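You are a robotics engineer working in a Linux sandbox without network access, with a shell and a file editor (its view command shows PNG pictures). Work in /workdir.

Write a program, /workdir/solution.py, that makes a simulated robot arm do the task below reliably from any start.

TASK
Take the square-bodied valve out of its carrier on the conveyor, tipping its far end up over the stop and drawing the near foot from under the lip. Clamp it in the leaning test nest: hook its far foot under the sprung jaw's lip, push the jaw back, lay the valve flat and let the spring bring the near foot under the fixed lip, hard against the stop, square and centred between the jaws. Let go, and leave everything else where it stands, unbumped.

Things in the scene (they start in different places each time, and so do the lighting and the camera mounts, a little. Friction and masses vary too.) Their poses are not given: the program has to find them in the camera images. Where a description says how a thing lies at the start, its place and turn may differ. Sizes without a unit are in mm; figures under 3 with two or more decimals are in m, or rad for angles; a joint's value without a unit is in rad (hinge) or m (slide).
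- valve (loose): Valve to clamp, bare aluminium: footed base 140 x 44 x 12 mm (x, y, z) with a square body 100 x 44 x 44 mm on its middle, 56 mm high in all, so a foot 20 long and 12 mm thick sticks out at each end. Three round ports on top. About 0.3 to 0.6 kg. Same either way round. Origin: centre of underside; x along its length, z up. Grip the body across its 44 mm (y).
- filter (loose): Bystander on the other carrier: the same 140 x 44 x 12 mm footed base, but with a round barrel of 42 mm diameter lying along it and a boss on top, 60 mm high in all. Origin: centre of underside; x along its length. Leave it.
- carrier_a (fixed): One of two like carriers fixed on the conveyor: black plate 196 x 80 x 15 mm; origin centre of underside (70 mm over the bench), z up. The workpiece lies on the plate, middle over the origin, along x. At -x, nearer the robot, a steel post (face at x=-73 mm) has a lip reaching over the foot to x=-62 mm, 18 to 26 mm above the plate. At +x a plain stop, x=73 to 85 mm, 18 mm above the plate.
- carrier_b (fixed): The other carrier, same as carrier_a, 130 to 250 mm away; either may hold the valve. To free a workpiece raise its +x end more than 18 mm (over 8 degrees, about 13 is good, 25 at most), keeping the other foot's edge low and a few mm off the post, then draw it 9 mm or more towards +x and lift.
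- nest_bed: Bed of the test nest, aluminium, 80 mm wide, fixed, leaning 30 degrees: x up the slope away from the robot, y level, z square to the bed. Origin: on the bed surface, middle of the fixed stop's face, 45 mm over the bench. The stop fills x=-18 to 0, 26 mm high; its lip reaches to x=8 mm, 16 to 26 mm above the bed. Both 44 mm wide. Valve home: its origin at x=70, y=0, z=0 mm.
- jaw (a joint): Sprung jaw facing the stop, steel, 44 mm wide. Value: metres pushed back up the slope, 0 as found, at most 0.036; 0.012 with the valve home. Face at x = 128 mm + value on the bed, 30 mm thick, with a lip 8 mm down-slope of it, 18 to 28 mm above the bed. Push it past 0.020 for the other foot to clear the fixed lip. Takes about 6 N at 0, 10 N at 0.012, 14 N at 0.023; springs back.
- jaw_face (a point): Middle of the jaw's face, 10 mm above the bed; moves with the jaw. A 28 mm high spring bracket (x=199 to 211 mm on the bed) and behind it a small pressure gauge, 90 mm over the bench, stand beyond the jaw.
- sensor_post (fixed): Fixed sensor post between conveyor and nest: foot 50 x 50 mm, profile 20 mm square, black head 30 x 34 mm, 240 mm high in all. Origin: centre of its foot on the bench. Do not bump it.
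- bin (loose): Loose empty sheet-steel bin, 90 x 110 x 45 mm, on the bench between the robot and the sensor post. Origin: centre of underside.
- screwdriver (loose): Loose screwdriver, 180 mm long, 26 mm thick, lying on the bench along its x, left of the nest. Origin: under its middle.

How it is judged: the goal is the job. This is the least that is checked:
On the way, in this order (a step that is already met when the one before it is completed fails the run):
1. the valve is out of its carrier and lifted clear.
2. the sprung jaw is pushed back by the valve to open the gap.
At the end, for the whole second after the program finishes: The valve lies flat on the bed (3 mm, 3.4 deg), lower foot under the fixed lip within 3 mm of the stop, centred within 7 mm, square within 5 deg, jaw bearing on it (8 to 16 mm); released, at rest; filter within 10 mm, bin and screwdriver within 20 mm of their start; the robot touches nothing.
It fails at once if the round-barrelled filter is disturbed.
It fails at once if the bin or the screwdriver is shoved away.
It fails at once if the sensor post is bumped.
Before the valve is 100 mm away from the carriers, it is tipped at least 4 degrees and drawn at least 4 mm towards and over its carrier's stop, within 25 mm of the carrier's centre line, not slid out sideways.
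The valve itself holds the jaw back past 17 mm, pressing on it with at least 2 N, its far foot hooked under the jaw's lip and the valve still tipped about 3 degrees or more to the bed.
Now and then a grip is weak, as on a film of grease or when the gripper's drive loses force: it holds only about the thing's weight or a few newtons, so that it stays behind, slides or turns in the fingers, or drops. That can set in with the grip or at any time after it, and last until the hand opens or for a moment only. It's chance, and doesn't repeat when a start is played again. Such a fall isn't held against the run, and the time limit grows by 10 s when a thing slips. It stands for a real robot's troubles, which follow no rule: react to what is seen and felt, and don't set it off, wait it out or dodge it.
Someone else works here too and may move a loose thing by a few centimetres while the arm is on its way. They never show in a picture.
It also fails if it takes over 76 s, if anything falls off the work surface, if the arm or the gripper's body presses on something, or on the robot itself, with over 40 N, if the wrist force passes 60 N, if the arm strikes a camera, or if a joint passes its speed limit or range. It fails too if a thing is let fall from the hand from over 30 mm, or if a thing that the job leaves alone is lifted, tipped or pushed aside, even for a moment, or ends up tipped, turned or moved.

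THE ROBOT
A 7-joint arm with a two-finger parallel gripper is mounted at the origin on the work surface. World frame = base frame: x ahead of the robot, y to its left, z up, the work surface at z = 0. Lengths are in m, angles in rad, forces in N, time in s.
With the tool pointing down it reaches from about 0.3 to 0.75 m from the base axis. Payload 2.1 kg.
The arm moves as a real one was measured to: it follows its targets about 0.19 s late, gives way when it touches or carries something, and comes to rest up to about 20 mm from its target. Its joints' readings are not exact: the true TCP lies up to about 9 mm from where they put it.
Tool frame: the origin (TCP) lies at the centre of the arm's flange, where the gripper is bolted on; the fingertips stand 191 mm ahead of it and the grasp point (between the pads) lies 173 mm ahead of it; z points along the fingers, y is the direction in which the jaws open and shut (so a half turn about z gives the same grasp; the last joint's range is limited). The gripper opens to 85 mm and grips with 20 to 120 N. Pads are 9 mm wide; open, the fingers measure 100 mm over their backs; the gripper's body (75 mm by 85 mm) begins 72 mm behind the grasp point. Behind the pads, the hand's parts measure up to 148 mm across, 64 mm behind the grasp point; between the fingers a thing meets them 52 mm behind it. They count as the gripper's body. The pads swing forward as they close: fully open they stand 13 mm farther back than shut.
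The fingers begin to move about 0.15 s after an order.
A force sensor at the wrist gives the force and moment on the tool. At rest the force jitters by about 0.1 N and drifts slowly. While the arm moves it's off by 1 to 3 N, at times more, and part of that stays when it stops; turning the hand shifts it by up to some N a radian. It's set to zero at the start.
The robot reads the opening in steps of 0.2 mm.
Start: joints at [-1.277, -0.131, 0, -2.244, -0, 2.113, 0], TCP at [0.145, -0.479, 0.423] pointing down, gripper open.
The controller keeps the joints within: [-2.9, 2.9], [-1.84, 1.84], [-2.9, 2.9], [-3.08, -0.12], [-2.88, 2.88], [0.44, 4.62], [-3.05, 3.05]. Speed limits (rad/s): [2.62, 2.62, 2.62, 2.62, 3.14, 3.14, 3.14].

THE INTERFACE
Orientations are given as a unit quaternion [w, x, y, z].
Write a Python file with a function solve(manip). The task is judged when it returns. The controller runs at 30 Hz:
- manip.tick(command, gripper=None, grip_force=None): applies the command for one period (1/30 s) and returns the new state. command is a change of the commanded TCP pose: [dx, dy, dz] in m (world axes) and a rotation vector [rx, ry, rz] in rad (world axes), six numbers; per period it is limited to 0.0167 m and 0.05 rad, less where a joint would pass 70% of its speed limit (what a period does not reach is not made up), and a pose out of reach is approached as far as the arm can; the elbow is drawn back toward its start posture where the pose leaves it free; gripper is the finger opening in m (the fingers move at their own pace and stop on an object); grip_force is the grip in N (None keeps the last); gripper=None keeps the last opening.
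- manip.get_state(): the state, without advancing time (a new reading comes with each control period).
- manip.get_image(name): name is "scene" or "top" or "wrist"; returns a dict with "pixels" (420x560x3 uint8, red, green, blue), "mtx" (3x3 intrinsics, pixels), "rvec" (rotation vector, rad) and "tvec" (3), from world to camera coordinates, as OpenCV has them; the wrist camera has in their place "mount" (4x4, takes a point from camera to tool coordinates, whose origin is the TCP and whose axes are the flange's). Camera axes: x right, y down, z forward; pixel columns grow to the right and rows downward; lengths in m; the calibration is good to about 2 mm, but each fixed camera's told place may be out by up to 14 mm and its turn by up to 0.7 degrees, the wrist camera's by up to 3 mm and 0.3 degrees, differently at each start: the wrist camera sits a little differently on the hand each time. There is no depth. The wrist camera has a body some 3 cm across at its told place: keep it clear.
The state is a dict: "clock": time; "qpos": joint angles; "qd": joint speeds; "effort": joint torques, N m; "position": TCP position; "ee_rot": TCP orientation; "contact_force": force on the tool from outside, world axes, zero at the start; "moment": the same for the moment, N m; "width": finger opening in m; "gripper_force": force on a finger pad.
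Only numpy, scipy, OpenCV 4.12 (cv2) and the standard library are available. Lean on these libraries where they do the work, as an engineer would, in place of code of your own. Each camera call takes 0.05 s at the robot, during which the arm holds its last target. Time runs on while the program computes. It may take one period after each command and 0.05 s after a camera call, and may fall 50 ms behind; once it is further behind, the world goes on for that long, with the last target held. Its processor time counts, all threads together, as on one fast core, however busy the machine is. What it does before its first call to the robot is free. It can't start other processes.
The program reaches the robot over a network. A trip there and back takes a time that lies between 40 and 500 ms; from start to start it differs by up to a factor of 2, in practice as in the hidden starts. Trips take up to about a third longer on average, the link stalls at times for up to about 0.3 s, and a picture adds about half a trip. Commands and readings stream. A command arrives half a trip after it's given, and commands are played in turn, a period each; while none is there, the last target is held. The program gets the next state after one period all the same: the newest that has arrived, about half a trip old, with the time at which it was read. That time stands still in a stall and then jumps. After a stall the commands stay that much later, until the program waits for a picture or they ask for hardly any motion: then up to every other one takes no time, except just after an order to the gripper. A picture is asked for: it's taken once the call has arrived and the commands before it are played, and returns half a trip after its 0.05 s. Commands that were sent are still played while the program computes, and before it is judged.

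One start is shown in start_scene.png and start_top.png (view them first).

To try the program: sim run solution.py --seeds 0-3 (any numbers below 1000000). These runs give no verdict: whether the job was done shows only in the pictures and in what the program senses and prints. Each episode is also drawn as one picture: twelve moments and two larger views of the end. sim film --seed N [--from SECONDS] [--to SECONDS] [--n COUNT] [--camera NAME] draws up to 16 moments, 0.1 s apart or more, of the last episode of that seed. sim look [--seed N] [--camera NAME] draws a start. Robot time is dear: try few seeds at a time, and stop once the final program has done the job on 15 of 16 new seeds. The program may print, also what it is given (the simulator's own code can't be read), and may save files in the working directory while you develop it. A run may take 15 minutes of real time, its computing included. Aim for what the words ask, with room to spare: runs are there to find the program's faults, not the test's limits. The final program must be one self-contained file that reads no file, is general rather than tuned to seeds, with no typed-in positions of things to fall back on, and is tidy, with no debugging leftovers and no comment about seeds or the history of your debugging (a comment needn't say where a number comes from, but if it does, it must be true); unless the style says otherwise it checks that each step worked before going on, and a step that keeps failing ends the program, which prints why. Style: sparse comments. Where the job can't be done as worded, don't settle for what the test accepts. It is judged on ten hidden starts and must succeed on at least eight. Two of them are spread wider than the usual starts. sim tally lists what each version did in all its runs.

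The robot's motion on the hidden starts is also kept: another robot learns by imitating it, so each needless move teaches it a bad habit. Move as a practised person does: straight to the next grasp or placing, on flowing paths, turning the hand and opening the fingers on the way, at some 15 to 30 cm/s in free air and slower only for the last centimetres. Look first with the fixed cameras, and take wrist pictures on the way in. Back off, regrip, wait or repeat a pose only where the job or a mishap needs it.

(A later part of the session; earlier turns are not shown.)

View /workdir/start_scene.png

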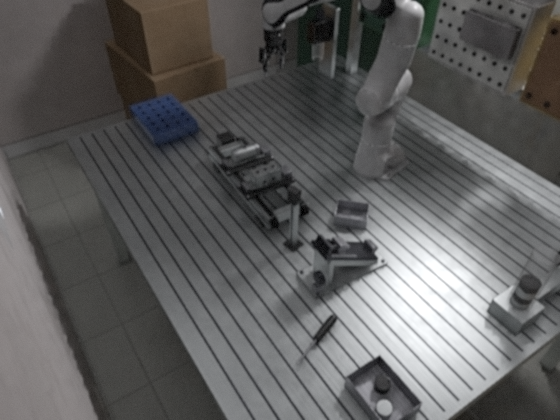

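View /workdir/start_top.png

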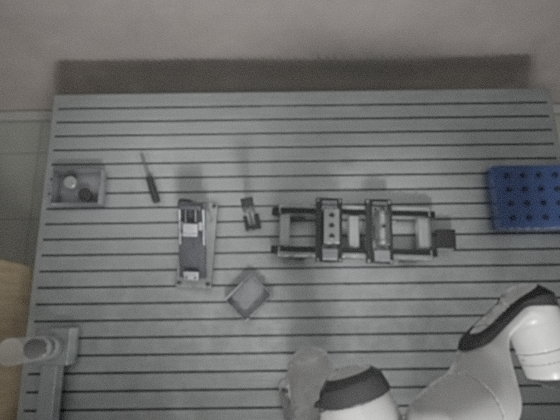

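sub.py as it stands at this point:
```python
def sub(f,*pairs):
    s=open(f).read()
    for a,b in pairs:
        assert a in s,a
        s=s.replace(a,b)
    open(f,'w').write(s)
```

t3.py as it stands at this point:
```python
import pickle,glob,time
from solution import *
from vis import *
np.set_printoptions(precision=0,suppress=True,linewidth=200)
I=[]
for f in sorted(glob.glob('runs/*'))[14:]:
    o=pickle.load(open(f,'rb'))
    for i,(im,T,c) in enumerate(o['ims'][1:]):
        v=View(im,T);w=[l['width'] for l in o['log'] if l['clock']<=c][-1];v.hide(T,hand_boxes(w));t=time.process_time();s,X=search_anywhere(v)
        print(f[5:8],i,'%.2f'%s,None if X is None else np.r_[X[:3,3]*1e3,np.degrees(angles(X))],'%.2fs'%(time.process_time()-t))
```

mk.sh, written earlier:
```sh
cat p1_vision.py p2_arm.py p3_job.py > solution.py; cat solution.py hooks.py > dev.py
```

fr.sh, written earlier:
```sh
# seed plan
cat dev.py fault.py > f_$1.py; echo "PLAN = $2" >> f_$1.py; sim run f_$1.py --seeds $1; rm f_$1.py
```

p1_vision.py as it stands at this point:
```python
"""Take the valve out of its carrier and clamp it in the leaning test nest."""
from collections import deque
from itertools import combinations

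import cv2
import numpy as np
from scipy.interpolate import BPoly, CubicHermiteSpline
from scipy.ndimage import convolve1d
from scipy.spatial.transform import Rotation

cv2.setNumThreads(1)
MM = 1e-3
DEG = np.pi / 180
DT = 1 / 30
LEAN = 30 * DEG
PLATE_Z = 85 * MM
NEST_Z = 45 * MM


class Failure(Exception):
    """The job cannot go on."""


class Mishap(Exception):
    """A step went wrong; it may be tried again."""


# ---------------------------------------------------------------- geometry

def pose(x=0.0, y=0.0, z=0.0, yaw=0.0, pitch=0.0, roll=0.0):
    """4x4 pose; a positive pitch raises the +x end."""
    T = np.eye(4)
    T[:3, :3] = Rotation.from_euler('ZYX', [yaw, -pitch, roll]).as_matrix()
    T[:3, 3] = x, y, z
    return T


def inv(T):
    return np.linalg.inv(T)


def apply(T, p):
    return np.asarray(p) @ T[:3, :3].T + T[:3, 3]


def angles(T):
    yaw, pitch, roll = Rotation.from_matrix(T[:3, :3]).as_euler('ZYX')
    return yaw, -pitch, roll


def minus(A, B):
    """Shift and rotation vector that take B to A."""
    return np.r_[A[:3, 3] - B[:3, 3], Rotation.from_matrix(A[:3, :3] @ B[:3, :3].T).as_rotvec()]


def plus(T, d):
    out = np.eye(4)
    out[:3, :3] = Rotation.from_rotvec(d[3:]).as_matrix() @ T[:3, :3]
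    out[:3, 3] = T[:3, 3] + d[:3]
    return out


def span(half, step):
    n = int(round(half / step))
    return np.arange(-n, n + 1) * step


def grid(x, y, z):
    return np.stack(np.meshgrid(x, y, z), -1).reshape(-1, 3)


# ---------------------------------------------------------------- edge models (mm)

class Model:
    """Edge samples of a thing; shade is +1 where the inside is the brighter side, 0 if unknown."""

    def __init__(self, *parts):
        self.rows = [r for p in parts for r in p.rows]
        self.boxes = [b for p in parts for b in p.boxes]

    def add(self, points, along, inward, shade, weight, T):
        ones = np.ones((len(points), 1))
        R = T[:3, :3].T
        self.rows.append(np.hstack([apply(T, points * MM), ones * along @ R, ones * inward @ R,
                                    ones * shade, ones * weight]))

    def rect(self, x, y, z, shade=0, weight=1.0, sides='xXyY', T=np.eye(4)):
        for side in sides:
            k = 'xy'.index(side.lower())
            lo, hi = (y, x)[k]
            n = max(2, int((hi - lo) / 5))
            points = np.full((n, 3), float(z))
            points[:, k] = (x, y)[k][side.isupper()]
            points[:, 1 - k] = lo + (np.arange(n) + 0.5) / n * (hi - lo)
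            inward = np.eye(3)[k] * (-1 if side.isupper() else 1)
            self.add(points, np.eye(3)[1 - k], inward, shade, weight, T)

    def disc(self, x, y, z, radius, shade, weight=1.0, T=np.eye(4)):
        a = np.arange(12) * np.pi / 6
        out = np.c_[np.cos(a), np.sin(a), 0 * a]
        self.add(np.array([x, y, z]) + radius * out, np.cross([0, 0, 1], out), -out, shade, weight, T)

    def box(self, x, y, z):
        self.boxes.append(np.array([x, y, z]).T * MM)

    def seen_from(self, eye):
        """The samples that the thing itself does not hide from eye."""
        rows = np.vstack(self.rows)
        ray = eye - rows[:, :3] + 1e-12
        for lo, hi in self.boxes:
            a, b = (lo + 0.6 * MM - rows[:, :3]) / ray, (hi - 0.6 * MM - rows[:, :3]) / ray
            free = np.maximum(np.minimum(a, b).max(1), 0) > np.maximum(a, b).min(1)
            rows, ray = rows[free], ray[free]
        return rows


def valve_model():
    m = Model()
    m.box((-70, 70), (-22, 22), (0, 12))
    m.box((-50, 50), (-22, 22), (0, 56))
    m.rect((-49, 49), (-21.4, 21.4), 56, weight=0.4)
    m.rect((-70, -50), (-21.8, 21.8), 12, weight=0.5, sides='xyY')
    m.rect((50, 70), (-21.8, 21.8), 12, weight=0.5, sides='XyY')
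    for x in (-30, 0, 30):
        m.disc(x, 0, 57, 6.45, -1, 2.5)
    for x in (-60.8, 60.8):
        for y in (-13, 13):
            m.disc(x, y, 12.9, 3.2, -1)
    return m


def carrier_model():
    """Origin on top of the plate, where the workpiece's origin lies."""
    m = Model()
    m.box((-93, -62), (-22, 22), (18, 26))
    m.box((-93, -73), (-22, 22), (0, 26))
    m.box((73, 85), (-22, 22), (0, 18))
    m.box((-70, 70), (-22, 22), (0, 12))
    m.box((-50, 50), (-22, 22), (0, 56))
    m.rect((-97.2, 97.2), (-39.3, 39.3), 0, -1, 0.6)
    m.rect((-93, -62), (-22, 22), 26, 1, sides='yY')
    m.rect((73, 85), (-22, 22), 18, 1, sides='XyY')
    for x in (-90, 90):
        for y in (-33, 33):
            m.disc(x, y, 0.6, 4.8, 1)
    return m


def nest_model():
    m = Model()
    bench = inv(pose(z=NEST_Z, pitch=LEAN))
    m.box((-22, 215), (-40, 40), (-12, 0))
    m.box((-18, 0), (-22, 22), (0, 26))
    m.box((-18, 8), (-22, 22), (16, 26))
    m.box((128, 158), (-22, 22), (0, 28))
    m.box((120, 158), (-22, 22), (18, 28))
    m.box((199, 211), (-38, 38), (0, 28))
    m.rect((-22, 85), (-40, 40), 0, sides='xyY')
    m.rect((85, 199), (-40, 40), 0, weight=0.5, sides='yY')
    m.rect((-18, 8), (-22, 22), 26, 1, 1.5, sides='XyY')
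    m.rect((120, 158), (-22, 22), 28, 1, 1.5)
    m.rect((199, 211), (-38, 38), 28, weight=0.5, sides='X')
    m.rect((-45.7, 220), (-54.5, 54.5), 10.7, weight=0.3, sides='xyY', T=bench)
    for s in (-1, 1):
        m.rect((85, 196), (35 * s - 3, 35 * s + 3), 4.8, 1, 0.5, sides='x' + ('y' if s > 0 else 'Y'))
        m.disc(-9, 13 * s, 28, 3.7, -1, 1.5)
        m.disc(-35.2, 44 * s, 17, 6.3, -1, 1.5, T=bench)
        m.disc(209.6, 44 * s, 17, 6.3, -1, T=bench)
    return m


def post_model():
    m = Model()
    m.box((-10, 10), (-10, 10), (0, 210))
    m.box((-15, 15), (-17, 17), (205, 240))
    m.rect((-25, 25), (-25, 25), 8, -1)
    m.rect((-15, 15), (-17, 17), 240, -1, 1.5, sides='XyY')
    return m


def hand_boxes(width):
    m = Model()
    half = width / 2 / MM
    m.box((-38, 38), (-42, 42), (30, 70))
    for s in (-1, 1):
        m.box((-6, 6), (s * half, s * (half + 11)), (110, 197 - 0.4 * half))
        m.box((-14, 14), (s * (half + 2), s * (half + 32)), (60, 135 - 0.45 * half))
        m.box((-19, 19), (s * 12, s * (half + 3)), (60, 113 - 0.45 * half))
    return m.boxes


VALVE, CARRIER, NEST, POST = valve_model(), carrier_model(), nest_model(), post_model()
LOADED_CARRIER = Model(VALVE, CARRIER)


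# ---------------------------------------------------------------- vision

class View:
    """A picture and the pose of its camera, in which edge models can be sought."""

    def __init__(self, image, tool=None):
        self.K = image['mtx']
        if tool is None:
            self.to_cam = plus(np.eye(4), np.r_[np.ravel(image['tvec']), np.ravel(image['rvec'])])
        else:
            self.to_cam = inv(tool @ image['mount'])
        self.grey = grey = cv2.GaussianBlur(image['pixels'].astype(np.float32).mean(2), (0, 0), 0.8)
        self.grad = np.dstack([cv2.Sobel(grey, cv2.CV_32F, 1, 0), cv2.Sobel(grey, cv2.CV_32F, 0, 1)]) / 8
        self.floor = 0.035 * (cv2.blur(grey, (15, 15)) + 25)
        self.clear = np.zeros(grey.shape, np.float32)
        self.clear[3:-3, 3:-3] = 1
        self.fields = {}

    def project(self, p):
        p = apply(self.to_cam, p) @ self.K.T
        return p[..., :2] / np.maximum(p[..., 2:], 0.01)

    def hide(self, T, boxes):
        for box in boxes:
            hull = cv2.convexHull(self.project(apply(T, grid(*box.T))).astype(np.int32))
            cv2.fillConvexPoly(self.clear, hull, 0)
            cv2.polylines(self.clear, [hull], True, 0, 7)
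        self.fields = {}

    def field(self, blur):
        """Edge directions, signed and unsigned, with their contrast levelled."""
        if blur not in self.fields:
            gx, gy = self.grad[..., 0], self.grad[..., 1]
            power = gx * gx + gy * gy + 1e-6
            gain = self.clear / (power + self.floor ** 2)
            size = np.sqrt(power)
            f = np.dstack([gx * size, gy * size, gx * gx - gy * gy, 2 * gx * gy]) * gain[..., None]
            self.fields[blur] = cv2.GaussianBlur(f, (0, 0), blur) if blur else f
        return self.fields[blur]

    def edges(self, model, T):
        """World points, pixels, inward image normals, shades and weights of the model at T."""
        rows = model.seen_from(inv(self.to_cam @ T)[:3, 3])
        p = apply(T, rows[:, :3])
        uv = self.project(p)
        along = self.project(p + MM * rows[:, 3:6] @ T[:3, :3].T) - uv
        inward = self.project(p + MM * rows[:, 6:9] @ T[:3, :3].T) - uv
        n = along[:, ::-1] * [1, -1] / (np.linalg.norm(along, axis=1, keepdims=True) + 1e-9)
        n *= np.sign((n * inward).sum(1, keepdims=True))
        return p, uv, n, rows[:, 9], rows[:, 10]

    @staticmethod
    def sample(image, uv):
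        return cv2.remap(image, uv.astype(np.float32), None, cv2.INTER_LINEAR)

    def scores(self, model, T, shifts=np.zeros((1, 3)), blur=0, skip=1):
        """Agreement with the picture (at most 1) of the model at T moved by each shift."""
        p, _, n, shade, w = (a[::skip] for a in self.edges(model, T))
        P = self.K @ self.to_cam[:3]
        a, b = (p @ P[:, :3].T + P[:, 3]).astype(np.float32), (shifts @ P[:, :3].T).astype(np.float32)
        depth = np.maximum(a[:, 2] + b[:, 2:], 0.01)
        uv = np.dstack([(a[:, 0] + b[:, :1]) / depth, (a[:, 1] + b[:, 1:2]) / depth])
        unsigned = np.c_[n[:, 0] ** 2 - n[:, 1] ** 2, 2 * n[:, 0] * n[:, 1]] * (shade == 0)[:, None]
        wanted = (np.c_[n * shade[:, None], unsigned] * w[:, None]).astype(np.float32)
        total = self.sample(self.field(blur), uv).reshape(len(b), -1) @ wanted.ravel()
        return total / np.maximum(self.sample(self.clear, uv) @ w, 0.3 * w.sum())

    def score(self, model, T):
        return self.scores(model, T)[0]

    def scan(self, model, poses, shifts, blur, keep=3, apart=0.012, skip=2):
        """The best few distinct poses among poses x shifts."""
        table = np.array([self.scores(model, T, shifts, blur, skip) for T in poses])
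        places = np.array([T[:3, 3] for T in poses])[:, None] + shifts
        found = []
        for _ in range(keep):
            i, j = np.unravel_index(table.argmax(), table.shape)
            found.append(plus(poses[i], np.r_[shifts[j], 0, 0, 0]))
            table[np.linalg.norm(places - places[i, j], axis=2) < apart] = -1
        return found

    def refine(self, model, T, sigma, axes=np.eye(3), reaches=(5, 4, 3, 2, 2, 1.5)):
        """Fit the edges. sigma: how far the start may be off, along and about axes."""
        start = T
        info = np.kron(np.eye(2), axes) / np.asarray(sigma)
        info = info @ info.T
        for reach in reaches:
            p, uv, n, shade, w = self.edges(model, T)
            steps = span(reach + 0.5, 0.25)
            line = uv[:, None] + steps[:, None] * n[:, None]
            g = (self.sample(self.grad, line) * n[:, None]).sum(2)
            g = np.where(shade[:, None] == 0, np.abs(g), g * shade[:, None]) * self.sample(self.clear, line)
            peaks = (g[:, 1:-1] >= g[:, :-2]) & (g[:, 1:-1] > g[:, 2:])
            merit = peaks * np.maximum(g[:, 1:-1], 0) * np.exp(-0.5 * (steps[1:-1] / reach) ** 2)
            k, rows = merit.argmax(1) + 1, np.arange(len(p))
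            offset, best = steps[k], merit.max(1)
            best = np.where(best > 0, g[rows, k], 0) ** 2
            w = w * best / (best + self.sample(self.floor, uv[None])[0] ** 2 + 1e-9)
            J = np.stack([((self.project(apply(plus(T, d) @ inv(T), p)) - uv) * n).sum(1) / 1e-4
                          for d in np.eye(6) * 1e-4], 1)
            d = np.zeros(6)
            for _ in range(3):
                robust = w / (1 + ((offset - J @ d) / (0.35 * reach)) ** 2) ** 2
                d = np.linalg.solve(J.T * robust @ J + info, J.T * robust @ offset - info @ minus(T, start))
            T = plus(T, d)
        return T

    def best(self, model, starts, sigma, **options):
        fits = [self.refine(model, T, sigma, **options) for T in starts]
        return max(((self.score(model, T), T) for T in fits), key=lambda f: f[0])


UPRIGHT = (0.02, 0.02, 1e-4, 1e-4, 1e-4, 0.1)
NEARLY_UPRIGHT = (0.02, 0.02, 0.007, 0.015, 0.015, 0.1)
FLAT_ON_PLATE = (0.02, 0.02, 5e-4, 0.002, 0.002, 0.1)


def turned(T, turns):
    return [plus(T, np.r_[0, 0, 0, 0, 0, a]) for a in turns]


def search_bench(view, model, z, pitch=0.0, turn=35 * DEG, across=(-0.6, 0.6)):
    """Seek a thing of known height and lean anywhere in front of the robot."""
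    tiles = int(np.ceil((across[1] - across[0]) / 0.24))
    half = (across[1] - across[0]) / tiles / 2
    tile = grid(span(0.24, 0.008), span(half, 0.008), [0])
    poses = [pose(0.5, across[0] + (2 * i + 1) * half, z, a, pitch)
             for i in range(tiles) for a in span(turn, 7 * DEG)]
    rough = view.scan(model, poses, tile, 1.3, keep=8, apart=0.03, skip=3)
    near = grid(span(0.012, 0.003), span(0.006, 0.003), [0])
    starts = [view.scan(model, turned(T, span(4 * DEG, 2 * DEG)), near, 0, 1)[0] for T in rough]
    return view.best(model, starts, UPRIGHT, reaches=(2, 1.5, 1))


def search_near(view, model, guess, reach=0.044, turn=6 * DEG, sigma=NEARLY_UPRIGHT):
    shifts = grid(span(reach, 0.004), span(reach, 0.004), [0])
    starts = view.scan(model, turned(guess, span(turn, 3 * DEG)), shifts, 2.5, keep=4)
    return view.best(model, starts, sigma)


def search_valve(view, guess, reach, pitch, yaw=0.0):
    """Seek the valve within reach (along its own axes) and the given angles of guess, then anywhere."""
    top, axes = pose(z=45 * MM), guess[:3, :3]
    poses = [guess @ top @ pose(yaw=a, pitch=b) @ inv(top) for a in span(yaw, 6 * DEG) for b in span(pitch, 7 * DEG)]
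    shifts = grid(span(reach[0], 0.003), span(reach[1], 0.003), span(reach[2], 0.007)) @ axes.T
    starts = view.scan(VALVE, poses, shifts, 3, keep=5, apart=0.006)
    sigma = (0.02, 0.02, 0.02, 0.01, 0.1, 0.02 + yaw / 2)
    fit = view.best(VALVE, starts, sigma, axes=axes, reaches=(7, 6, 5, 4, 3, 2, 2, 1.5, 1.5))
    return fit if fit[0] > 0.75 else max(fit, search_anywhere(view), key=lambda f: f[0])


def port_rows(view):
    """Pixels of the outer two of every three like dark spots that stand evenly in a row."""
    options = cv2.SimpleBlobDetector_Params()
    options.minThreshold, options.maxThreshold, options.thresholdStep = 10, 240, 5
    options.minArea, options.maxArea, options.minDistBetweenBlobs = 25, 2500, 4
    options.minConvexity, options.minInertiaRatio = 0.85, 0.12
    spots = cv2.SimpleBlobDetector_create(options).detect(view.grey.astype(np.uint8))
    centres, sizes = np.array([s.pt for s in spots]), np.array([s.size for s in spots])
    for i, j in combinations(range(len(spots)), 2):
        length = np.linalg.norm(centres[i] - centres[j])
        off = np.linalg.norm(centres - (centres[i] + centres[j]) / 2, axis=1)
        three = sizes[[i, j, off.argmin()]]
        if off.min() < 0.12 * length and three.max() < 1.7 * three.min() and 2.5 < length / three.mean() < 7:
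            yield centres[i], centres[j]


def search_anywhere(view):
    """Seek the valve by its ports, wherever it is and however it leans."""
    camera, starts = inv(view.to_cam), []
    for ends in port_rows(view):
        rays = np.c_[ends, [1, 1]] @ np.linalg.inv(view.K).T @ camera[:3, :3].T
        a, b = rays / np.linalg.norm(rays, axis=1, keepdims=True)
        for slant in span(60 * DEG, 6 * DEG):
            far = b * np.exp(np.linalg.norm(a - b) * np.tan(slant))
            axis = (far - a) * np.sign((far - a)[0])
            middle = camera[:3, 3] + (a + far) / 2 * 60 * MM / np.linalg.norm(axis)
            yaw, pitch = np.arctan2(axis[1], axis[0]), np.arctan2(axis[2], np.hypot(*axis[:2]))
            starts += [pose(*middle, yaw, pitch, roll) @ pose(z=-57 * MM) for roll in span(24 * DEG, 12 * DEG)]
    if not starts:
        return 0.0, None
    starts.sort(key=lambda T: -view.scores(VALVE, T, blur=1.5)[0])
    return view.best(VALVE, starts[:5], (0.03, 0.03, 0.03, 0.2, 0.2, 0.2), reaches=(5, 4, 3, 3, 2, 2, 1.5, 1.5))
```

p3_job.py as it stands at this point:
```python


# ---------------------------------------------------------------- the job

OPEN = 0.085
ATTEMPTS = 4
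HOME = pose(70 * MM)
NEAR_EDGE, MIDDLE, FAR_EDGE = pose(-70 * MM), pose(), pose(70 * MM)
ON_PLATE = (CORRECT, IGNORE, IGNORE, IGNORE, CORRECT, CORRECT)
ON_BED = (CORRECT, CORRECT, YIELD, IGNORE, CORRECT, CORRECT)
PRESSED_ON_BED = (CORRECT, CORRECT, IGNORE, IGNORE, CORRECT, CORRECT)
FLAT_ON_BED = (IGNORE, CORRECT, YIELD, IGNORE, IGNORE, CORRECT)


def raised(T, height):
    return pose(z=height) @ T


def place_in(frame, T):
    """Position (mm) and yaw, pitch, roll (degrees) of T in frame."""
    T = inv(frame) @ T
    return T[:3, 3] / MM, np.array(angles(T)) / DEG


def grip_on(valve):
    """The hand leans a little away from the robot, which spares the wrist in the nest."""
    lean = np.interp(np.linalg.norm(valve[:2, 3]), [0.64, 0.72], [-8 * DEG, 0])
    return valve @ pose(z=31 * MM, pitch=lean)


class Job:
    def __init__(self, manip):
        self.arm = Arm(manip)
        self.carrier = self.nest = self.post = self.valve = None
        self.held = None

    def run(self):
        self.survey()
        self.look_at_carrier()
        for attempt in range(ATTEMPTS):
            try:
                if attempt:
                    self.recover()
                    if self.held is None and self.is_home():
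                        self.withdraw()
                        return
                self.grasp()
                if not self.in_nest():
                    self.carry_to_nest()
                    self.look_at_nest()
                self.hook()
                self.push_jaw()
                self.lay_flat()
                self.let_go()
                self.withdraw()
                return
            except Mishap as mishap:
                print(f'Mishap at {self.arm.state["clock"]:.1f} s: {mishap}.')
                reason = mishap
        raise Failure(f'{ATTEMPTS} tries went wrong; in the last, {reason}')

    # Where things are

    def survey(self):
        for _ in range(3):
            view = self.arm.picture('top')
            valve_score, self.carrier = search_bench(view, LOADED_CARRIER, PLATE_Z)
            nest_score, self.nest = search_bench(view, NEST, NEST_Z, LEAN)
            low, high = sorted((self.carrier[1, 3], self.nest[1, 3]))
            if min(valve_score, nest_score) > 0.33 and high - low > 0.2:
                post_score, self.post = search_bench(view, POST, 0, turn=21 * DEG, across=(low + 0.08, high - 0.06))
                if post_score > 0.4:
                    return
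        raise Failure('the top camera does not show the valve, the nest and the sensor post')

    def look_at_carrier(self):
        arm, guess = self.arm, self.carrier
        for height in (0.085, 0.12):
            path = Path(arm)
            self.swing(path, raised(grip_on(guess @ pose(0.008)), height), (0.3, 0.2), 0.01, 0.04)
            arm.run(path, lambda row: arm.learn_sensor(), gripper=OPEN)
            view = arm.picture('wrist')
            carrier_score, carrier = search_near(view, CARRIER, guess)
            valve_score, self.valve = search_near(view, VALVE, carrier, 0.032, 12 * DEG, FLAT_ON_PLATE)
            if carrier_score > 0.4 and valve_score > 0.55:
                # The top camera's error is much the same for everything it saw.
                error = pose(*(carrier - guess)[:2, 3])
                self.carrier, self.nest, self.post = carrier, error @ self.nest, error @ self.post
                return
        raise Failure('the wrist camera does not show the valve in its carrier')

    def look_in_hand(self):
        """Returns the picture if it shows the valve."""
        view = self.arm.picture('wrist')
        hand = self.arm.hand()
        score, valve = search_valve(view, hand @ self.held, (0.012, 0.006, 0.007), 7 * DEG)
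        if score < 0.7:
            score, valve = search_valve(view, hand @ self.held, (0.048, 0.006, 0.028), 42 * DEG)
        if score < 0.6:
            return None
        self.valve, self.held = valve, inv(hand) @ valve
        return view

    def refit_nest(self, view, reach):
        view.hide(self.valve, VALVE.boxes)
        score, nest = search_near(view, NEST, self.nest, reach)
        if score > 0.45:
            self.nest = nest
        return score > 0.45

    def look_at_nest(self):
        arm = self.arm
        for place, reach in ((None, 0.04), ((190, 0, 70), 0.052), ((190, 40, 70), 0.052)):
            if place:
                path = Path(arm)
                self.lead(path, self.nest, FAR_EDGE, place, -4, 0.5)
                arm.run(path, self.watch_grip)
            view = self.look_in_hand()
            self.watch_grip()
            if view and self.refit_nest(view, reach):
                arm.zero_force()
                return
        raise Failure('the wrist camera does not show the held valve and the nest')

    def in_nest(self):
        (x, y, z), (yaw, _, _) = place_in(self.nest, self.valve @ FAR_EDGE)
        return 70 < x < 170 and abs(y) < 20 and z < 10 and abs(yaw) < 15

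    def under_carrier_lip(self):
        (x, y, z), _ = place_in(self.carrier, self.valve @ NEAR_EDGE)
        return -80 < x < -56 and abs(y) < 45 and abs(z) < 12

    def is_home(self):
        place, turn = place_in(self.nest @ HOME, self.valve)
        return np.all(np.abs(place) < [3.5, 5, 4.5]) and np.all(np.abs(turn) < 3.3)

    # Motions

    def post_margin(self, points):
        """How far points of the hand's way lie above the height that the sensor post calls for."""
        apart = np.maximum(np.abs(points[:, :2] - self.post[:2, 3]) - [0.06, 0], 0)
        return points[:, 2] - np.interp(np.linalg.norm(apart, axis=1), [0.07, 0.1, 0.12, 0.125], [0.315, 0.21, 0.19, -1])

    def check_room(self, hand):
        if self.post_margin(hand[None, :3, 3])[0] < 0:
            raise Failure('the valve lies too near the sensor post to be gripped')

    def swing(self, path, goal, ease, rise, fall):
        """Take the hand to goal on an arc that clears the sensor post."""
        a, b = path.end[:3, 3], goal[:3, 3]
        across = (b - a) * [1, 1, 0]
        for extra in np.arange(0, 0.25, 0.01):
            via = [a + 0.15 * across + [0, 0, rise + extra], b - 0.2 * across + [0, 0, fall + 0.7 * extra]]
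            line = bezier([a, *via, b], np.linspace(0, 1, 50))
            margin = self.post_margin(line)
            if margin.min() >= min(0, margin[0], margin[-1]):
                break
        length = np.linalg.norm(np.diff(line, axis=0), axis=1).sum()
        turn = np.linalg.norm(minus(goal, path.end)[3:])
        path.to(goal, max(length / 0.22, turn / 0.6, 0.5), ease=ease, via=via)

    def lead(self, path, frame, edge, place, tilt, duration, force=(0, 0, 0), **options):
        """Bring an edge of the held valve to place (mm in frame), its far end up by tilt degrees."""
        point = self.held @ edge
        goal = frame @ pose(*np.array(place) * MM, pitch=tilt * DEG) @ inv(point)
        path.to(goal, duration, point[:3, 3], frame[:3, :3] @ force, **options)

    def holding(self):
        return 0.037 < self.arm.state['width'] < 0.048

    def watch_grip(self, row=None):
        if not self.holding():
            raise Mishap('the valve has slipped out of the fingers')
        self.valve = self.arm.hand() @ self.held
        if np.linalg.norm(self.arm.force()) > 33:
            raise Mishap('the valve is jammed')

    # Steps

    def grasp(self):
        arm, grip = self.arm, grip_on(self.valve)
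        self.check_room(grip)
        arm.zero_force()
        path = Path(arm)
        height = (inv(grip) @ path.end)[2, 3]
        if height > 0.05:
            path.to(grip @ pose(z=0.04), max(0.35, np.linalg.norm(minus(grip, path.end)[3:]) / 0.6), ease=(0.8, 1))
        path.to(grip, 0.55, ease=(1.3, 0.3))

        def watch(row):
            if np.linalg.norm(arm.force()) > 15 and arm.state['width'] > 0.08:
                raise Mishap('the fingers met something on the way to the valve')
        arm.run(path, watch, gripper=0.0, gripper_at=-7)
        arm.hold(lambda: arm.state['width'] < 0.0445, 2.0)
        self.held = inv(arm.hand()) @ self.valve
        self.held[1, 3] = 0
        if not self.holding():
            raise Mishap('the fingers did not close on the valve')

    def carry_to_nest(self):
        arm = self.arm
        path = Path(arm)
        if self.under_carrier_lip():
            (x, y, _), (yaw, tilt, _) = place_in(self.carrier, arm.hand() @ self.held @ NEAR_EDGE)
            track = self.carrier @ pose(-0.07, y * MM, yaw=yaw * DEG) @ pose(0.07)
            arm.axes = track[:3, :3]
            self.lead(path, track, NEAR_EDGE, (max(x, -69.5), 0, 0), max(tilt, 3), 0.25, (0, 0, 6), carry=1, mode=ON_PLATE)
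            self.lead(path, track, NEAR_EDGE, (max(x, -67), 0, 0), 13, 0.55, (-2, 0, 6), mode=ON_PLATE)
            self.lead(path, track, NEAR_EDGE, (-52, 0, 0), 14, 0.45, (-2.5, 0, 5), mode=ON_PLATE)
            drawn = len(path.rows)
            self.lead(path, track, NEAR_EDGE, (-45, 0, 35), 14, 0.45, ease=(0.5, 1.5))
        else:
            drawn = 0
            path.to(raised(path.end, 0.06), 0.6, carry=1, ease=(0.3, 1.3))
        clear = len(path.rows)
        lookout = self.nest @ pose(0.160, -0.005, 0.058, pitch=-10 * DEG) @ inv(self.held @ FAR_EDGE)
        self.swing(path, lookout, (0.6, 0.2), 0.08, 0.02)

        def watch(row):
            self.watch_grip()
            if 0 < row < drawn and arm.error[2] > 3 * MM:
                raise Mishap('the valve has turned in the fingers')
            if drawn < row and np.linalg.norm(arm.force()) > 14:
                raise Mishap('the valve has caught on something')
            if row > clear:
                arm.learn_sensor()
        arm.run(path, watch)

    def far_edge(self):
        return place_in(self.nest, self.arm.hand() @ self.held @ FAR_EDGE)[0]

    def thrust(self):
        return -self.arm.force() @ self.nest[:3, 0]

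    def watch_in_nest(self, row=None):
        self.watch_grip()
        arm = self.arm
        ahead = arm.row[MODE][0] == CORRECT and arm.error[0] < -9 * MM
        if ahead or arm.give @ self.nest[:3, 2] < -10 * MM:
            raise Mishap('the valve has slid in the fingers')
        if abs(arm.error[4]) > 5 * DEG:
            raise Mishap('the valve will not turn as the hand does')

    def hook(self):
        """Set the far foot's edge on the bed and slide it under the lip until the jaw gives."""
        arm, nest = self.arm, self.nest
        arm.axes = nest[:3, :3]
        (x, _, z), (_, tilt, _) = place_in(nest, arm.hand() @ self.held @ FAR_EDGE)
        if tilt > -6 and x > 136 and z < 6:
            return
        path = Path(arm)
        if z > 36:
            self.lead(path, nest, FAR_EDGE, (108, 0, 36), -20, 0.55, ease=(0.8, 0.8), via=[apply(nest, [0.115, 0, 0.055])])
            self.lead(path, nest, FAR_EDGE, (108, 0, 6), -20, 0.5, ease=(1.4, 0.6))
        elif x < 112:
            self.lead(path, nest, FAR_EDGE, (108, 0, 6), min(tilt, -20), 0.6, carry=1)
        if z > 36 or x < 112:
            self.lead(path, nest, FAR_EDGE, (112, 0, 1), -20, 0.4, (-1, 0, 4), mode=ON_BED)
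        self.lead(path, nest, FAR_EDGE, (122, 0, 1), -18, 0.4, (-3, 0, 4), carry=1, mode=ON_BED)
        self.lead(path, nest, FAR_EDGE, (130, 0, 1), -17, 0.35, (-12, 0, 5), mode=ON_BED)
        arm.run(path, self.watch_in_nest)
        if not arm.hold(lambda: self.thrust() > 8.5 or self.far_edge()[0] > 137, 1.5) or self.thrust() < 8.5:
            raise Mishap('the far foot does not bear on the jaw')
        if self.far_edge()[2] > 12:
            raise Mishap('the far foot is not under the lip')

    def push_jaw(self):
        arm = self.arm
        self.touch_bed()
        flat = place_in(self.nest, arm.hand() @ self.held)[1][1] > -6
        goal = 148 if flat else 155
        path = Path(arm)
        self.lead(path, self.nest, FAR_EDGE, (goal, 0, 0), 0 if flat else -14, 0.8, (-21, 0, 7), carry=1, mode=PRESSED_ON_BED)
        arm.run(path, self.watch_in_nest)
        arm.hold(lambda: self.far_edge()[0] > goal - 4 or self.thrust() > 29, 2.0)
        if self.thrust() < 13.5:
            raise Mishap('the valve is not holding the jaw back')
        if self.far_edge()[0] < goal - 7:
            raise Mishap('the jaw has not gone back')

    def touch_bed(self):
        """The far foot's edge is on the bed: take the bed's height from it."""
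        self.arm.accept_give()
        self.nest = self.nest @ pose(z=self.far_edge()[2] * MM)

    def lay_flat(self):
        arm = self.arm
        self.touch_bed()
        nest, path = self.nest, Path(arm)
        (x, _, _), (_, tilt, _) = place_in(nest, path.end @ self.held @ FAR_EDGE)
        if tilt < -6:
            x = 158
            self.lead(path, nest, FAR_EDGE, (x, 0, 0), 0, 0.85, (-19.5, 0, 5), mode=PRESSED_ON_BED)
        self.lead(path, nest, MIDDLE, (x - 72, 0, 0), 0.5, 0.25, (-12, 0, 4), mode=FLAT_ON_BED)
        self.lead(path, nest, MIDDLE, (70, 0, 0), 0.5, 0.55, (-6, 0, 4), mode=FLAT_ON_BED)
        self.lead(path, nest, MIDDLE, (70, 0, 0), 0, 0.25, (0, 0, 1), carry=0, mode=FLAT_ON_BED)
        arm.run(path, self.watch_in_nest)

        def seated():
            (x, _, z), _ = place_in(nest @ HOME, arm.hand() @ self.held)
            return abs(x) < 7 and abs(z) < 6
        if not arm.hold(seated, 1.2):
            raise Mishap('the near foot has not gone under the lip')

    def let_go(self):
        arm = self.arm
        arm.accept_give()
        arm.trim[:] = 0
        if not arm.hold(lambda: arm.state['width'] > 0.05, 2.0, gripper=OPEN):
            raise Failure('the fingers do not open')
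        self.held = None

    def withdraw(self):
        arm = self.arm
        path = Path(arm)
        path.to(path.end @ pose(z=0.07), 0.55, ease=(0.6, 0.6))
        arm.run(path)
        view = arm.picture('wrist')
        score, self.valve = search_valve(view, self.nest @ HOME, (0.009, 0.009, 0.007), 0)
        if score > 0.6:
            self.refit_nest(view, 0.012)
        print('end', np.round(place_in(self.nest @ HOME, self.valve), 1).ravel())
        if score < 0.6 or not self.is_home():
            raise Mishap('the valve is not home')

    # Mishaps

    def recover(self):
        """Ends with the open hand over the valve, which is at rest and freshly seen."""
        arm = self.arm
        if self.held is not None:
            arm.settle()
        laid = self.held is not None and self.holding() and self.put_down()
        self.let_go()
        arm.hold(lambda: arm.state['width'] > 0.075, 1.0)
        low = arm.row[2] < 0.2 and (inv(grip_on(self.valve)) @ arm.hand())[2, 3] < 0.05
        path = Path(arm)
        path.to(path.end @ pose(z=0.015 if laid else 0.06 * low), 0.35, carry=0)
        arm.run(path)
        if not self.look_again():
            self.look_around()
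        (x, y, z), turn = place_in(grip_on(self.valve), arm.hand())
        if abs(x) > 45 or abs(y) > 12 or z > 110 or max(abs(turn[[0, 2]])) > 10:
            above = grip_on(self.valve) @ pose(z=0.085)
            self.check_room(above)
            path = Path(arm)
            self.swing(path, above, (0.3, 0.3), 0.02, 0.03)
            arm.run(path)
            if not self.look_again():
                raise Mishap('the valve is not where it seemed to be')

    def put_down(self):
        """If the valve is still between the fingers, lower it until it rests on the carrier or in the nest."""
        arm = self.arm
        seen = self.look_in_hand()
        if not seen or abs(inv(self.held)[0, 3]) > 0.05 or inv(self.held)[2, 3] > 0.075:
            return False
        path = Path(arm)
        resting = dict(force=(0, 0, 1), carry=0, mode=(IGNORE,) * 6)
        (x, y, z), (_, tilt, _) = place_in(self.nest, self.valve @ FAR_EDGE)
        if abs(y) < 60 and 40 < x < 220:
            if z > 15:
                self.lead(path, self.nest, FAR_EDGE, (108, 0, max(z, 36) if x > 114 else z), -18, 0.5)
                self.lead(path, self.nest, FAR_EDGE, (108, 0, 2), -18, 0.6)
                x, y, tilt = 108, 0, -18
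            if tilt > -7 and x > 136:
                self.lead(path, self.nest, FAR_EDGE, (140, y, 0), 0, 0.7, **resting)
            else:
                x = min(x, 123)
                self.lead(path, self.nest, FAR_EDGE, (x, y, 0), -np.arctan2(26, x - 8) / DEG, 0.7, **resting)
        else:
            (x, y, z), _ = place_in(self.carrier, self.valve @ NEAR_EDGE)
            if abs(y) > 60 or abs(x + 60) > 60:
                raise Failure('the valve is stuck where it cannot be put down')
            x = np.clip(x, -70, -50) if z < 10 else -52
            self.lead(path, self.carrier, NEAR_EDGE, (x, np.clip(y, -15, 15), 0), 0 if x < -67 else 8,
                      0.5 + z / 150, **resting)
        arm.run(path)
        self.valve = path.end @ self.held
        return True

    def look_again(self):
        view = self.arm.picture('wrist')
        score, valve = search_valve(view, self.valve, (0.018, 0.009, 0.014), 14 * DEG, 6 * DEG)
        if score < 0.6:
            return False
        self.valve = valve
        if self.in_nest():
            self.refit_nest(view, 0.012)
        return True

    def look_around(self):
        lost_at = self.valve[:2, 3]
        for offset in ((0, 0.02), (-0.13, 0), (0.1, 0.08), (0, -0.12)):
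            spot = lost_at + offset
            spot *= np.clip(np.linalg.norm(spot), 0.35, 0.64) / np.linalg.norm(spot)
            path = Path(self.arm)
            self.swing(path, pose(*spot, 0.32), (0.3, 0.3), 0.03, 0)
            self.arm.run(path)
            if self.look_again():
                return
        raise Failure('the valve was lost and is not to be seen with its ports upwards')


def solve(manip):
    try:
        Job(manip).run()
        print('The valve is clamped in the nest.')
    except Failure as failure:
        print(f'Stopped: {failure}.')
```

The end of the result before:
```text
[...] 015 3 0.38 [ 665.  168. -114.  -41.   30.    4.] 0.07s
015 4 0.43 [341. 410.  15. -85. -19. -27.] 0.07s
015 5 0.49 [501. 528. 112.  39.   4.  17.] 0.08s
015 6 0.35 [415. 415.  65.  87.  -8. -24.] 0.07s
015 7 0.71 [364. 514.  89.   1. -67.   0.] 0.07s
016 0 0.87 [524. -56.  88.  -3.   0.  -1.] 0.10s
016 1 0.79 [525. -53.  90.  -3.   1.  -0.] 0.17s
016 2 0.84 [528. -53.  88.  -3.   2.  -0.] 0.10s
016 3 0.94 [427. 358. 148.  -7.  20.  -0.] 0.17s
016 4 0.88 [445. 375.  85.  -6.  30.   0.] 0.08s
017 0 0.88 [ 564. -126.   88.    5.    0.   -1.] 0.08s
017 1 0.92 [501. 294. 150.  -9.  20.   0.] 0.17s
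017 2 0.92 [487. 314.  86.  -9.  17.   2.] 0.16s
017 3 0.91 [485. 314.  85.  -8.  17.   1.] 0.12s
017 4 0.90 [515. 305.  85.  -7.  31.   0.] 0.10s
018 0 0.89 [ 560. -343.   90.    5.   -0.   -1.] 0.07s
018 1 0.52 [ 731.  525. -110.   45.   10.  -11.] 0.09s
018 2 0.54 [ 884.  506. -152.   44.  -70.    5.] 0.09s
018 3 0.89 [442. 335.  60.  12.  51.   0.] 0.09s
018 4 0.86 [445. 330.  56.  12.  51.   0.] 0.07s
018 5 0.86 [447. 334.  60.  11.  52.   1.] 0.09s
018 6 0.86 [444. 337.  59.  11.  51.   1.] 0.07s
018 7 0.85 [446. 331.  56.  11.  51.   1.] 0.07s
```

```bash
cd /workdir; python3 - <<'E'
from sub import sub
sub('p1_vision.py',("0.3 * w.sum())","model.least_seen * w.sum())"),("""    def __init__(self, *parts):
""","""    def __init__(self, *parts, least_seen=0.3):
        self.least_seen = least_seen
"""),("""def valve_model():
    m = Model()""","""def valve_model():
    m = Model(least_seen=0.55)"""))
sub('p3_job.py',("""    return valve @ pose(z=31 * MM, pitch=lean)""","""    lean -= np.clip(angles(valve)[1] - LEAN, 0, 12 * DEG)
    return valve @ pose(z=31 * MM, pitch=lean)"""))
E
sh mk.sh; python3 t3.py | grep ^015; (sh fr.sh 9 "('push_jaw',18,0.0440,9999)" > d/o1 & sleep 3; sh fr.sh 11 "('lay_flat',14,0.0440,9999)" > d/o2 & sleep 3; sh fr.sh 12 "('carry_to_nest',55,0.0442,9999)" > d/o3 & sleep 3;  sh fr.sh 13 "('carry_to_nest',115,0.0442,9999)" > d/o4; wait); cat d/o[1-4]
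```

```text
015 0 0.87 [524. -57.  88.  -3.   1.  -1.] 0.08s
015 1 0.44 [390. 429. -26. -38.  -8.  23.] 0.16s
015 2 0.26 [654. 247. -80. -23.  -4. -35.] 0.08s
015 3 0.35 [455. 272.  47. -14. -75. -13.] 0.08s
015 4 0.43 [341. 410.  15. -85. -19. -27.] 0.08s
015 5 0.28 [500. 539. 112.  39.   5.  26.] 0.08s
015 6 0.35 [415. 415.  65.  87.  -8. -24.] 0.08s
015 7 0.55 [364. 514.  89.   1. -67.   0.] 0.07s
seed 9: ran (31.9 s, 1.46 s of it while the program computed)
  peaks (forces smoothed over 0.04 s; joint_speed as a share of its limit): {'wrist_N': 26.59, 'joint_speed': 0.22}
  printed:
      > grasp 4.1;  > carry_to_nest 5.9;  > look_at_nest 11.7;  > hook 12.1;  > push_jaw 14.9;Mishap at 16.1 s: the valve is not holding the jaw back.
      > look_again 18.7;  > look_again 20.3;  > grasp 20.8;  > hook 22.6;  > push_jaw 24.8;  > lay_flat 26.0;  > withdraw 28.9;end [-0.3  2.1 -0.1  0.5 -0.4 -0.4]
    The valve is clamped in the nest.
    LO:0.61 NE:0.69 PO:0.84 CA:0.74 VA:0.89 VA:0.89 NE:0.83 VA:0.52 VA:0.95 NE:0.76 VA:0.94 NE:0.77 VA:0.89 NE:0.77
    /workdir/runs/020_22542.pkl lag 10
seed 9 drawn, picture: /workdir/pics/film_23_9.png
1 run
seed 11: ran (29.74 s, 1.33 s of it while the program computed)
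  peaks (forces smoothed over 0.04 s; joint_speed as a share of its limit): {'wrist_N': 25.32, 'joint_speed': 0.29}
  printed:
      > grasp 4.4;  > carry_to_nest 6.2;  > look_at_nest 10.8;  > hook 11.2;  > push_jaw 14.0;  > lay_flat 15.3;Mishap at 16.7 s: the valve will not turn as the hand does.
      > put_down 17.6;  > look_again 19.4;  > grasp 19.9;  > hook 21.7;  > push_jaw 23.0;  > lay_flat 24.2;  > withdraw 26.9;end [-0.5  1.4  2.9 -0.1 -0.2  0.1]
    The valve is clamped in the nest.
    LO:0.60 NE:0.69 PO:0.88 CA:0.77 VA:0.87 VA:0.92 NE:0.88 VA:0.32 VA:0.88 VA:0.91 NE:0.75 VA:0.88 NE:0.74
    /workdir/runs/022_22552.pkl lag 11
seed 11 drawn, picture: /workdir/pics/film_24_11.png
1 run
seed 12: ran (28.97 s, 1.4 s of it while the program computed)
  peaks (forces smoothed over 0.04 s; joint_speed as a share of its limit): {'wrist_N': 25.6, 'joint_speed': 0.23}
  printed:
      > grasp 3.7;  > carry_to_nest 5.5;Mishap at 8.5 s: the valve has slipped out of the fingers.
      > look_again 10.9;  > look_again 12.8;  > grasp 13.1;  > carry_to_nest 14.8;  > look_at_nest 19.2;  > hook 19.6;  > push_jaw 22.3;  > lay_flat 23.5;  > withdraw 26.2;end [-0.4  1.2  0.2 -0.1 -0.9  0.3]
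    The valve is clamped in the nest.
    LO:0.58 NE:0.74 PO:0.88 CA:0.83 VA:0.92 VA:0.21 VA:0.94 VA:0.96 VA:0.94 NE:0.89 VA:0.90 NE:0.79
    /workdir/runs/021_22718.pkl lag 9
seed 12 drawn, picture: /workdir/pics/film_25_12.png
1 run
seed 13: ran (14.87 s, 1.0 s of it while the program computed)
  peaks (forces smoothed over 0.04 s; joint_speed as a share of its limit): {'wrist_N': 6.57, 'joint_speed': 0.17}
  printed:
      > grasp 3.6;  > carry_to_nest 5.3;Mishap at 10.4 s: the valve has slipped out of the fingers.
      > look_again 12.9;Stopped: the valve lies too near the sensor post to be gripped.
    LO:0.49 NE:0.69 PO:0.84 CA:0.72 VA:0.92 VA:0.30 VA:0.85
    /workdir/runs/019_22882.pkl lag 6
seed 13 drawn, picture: /workdir/pics/film_26_13.png
1 run
```

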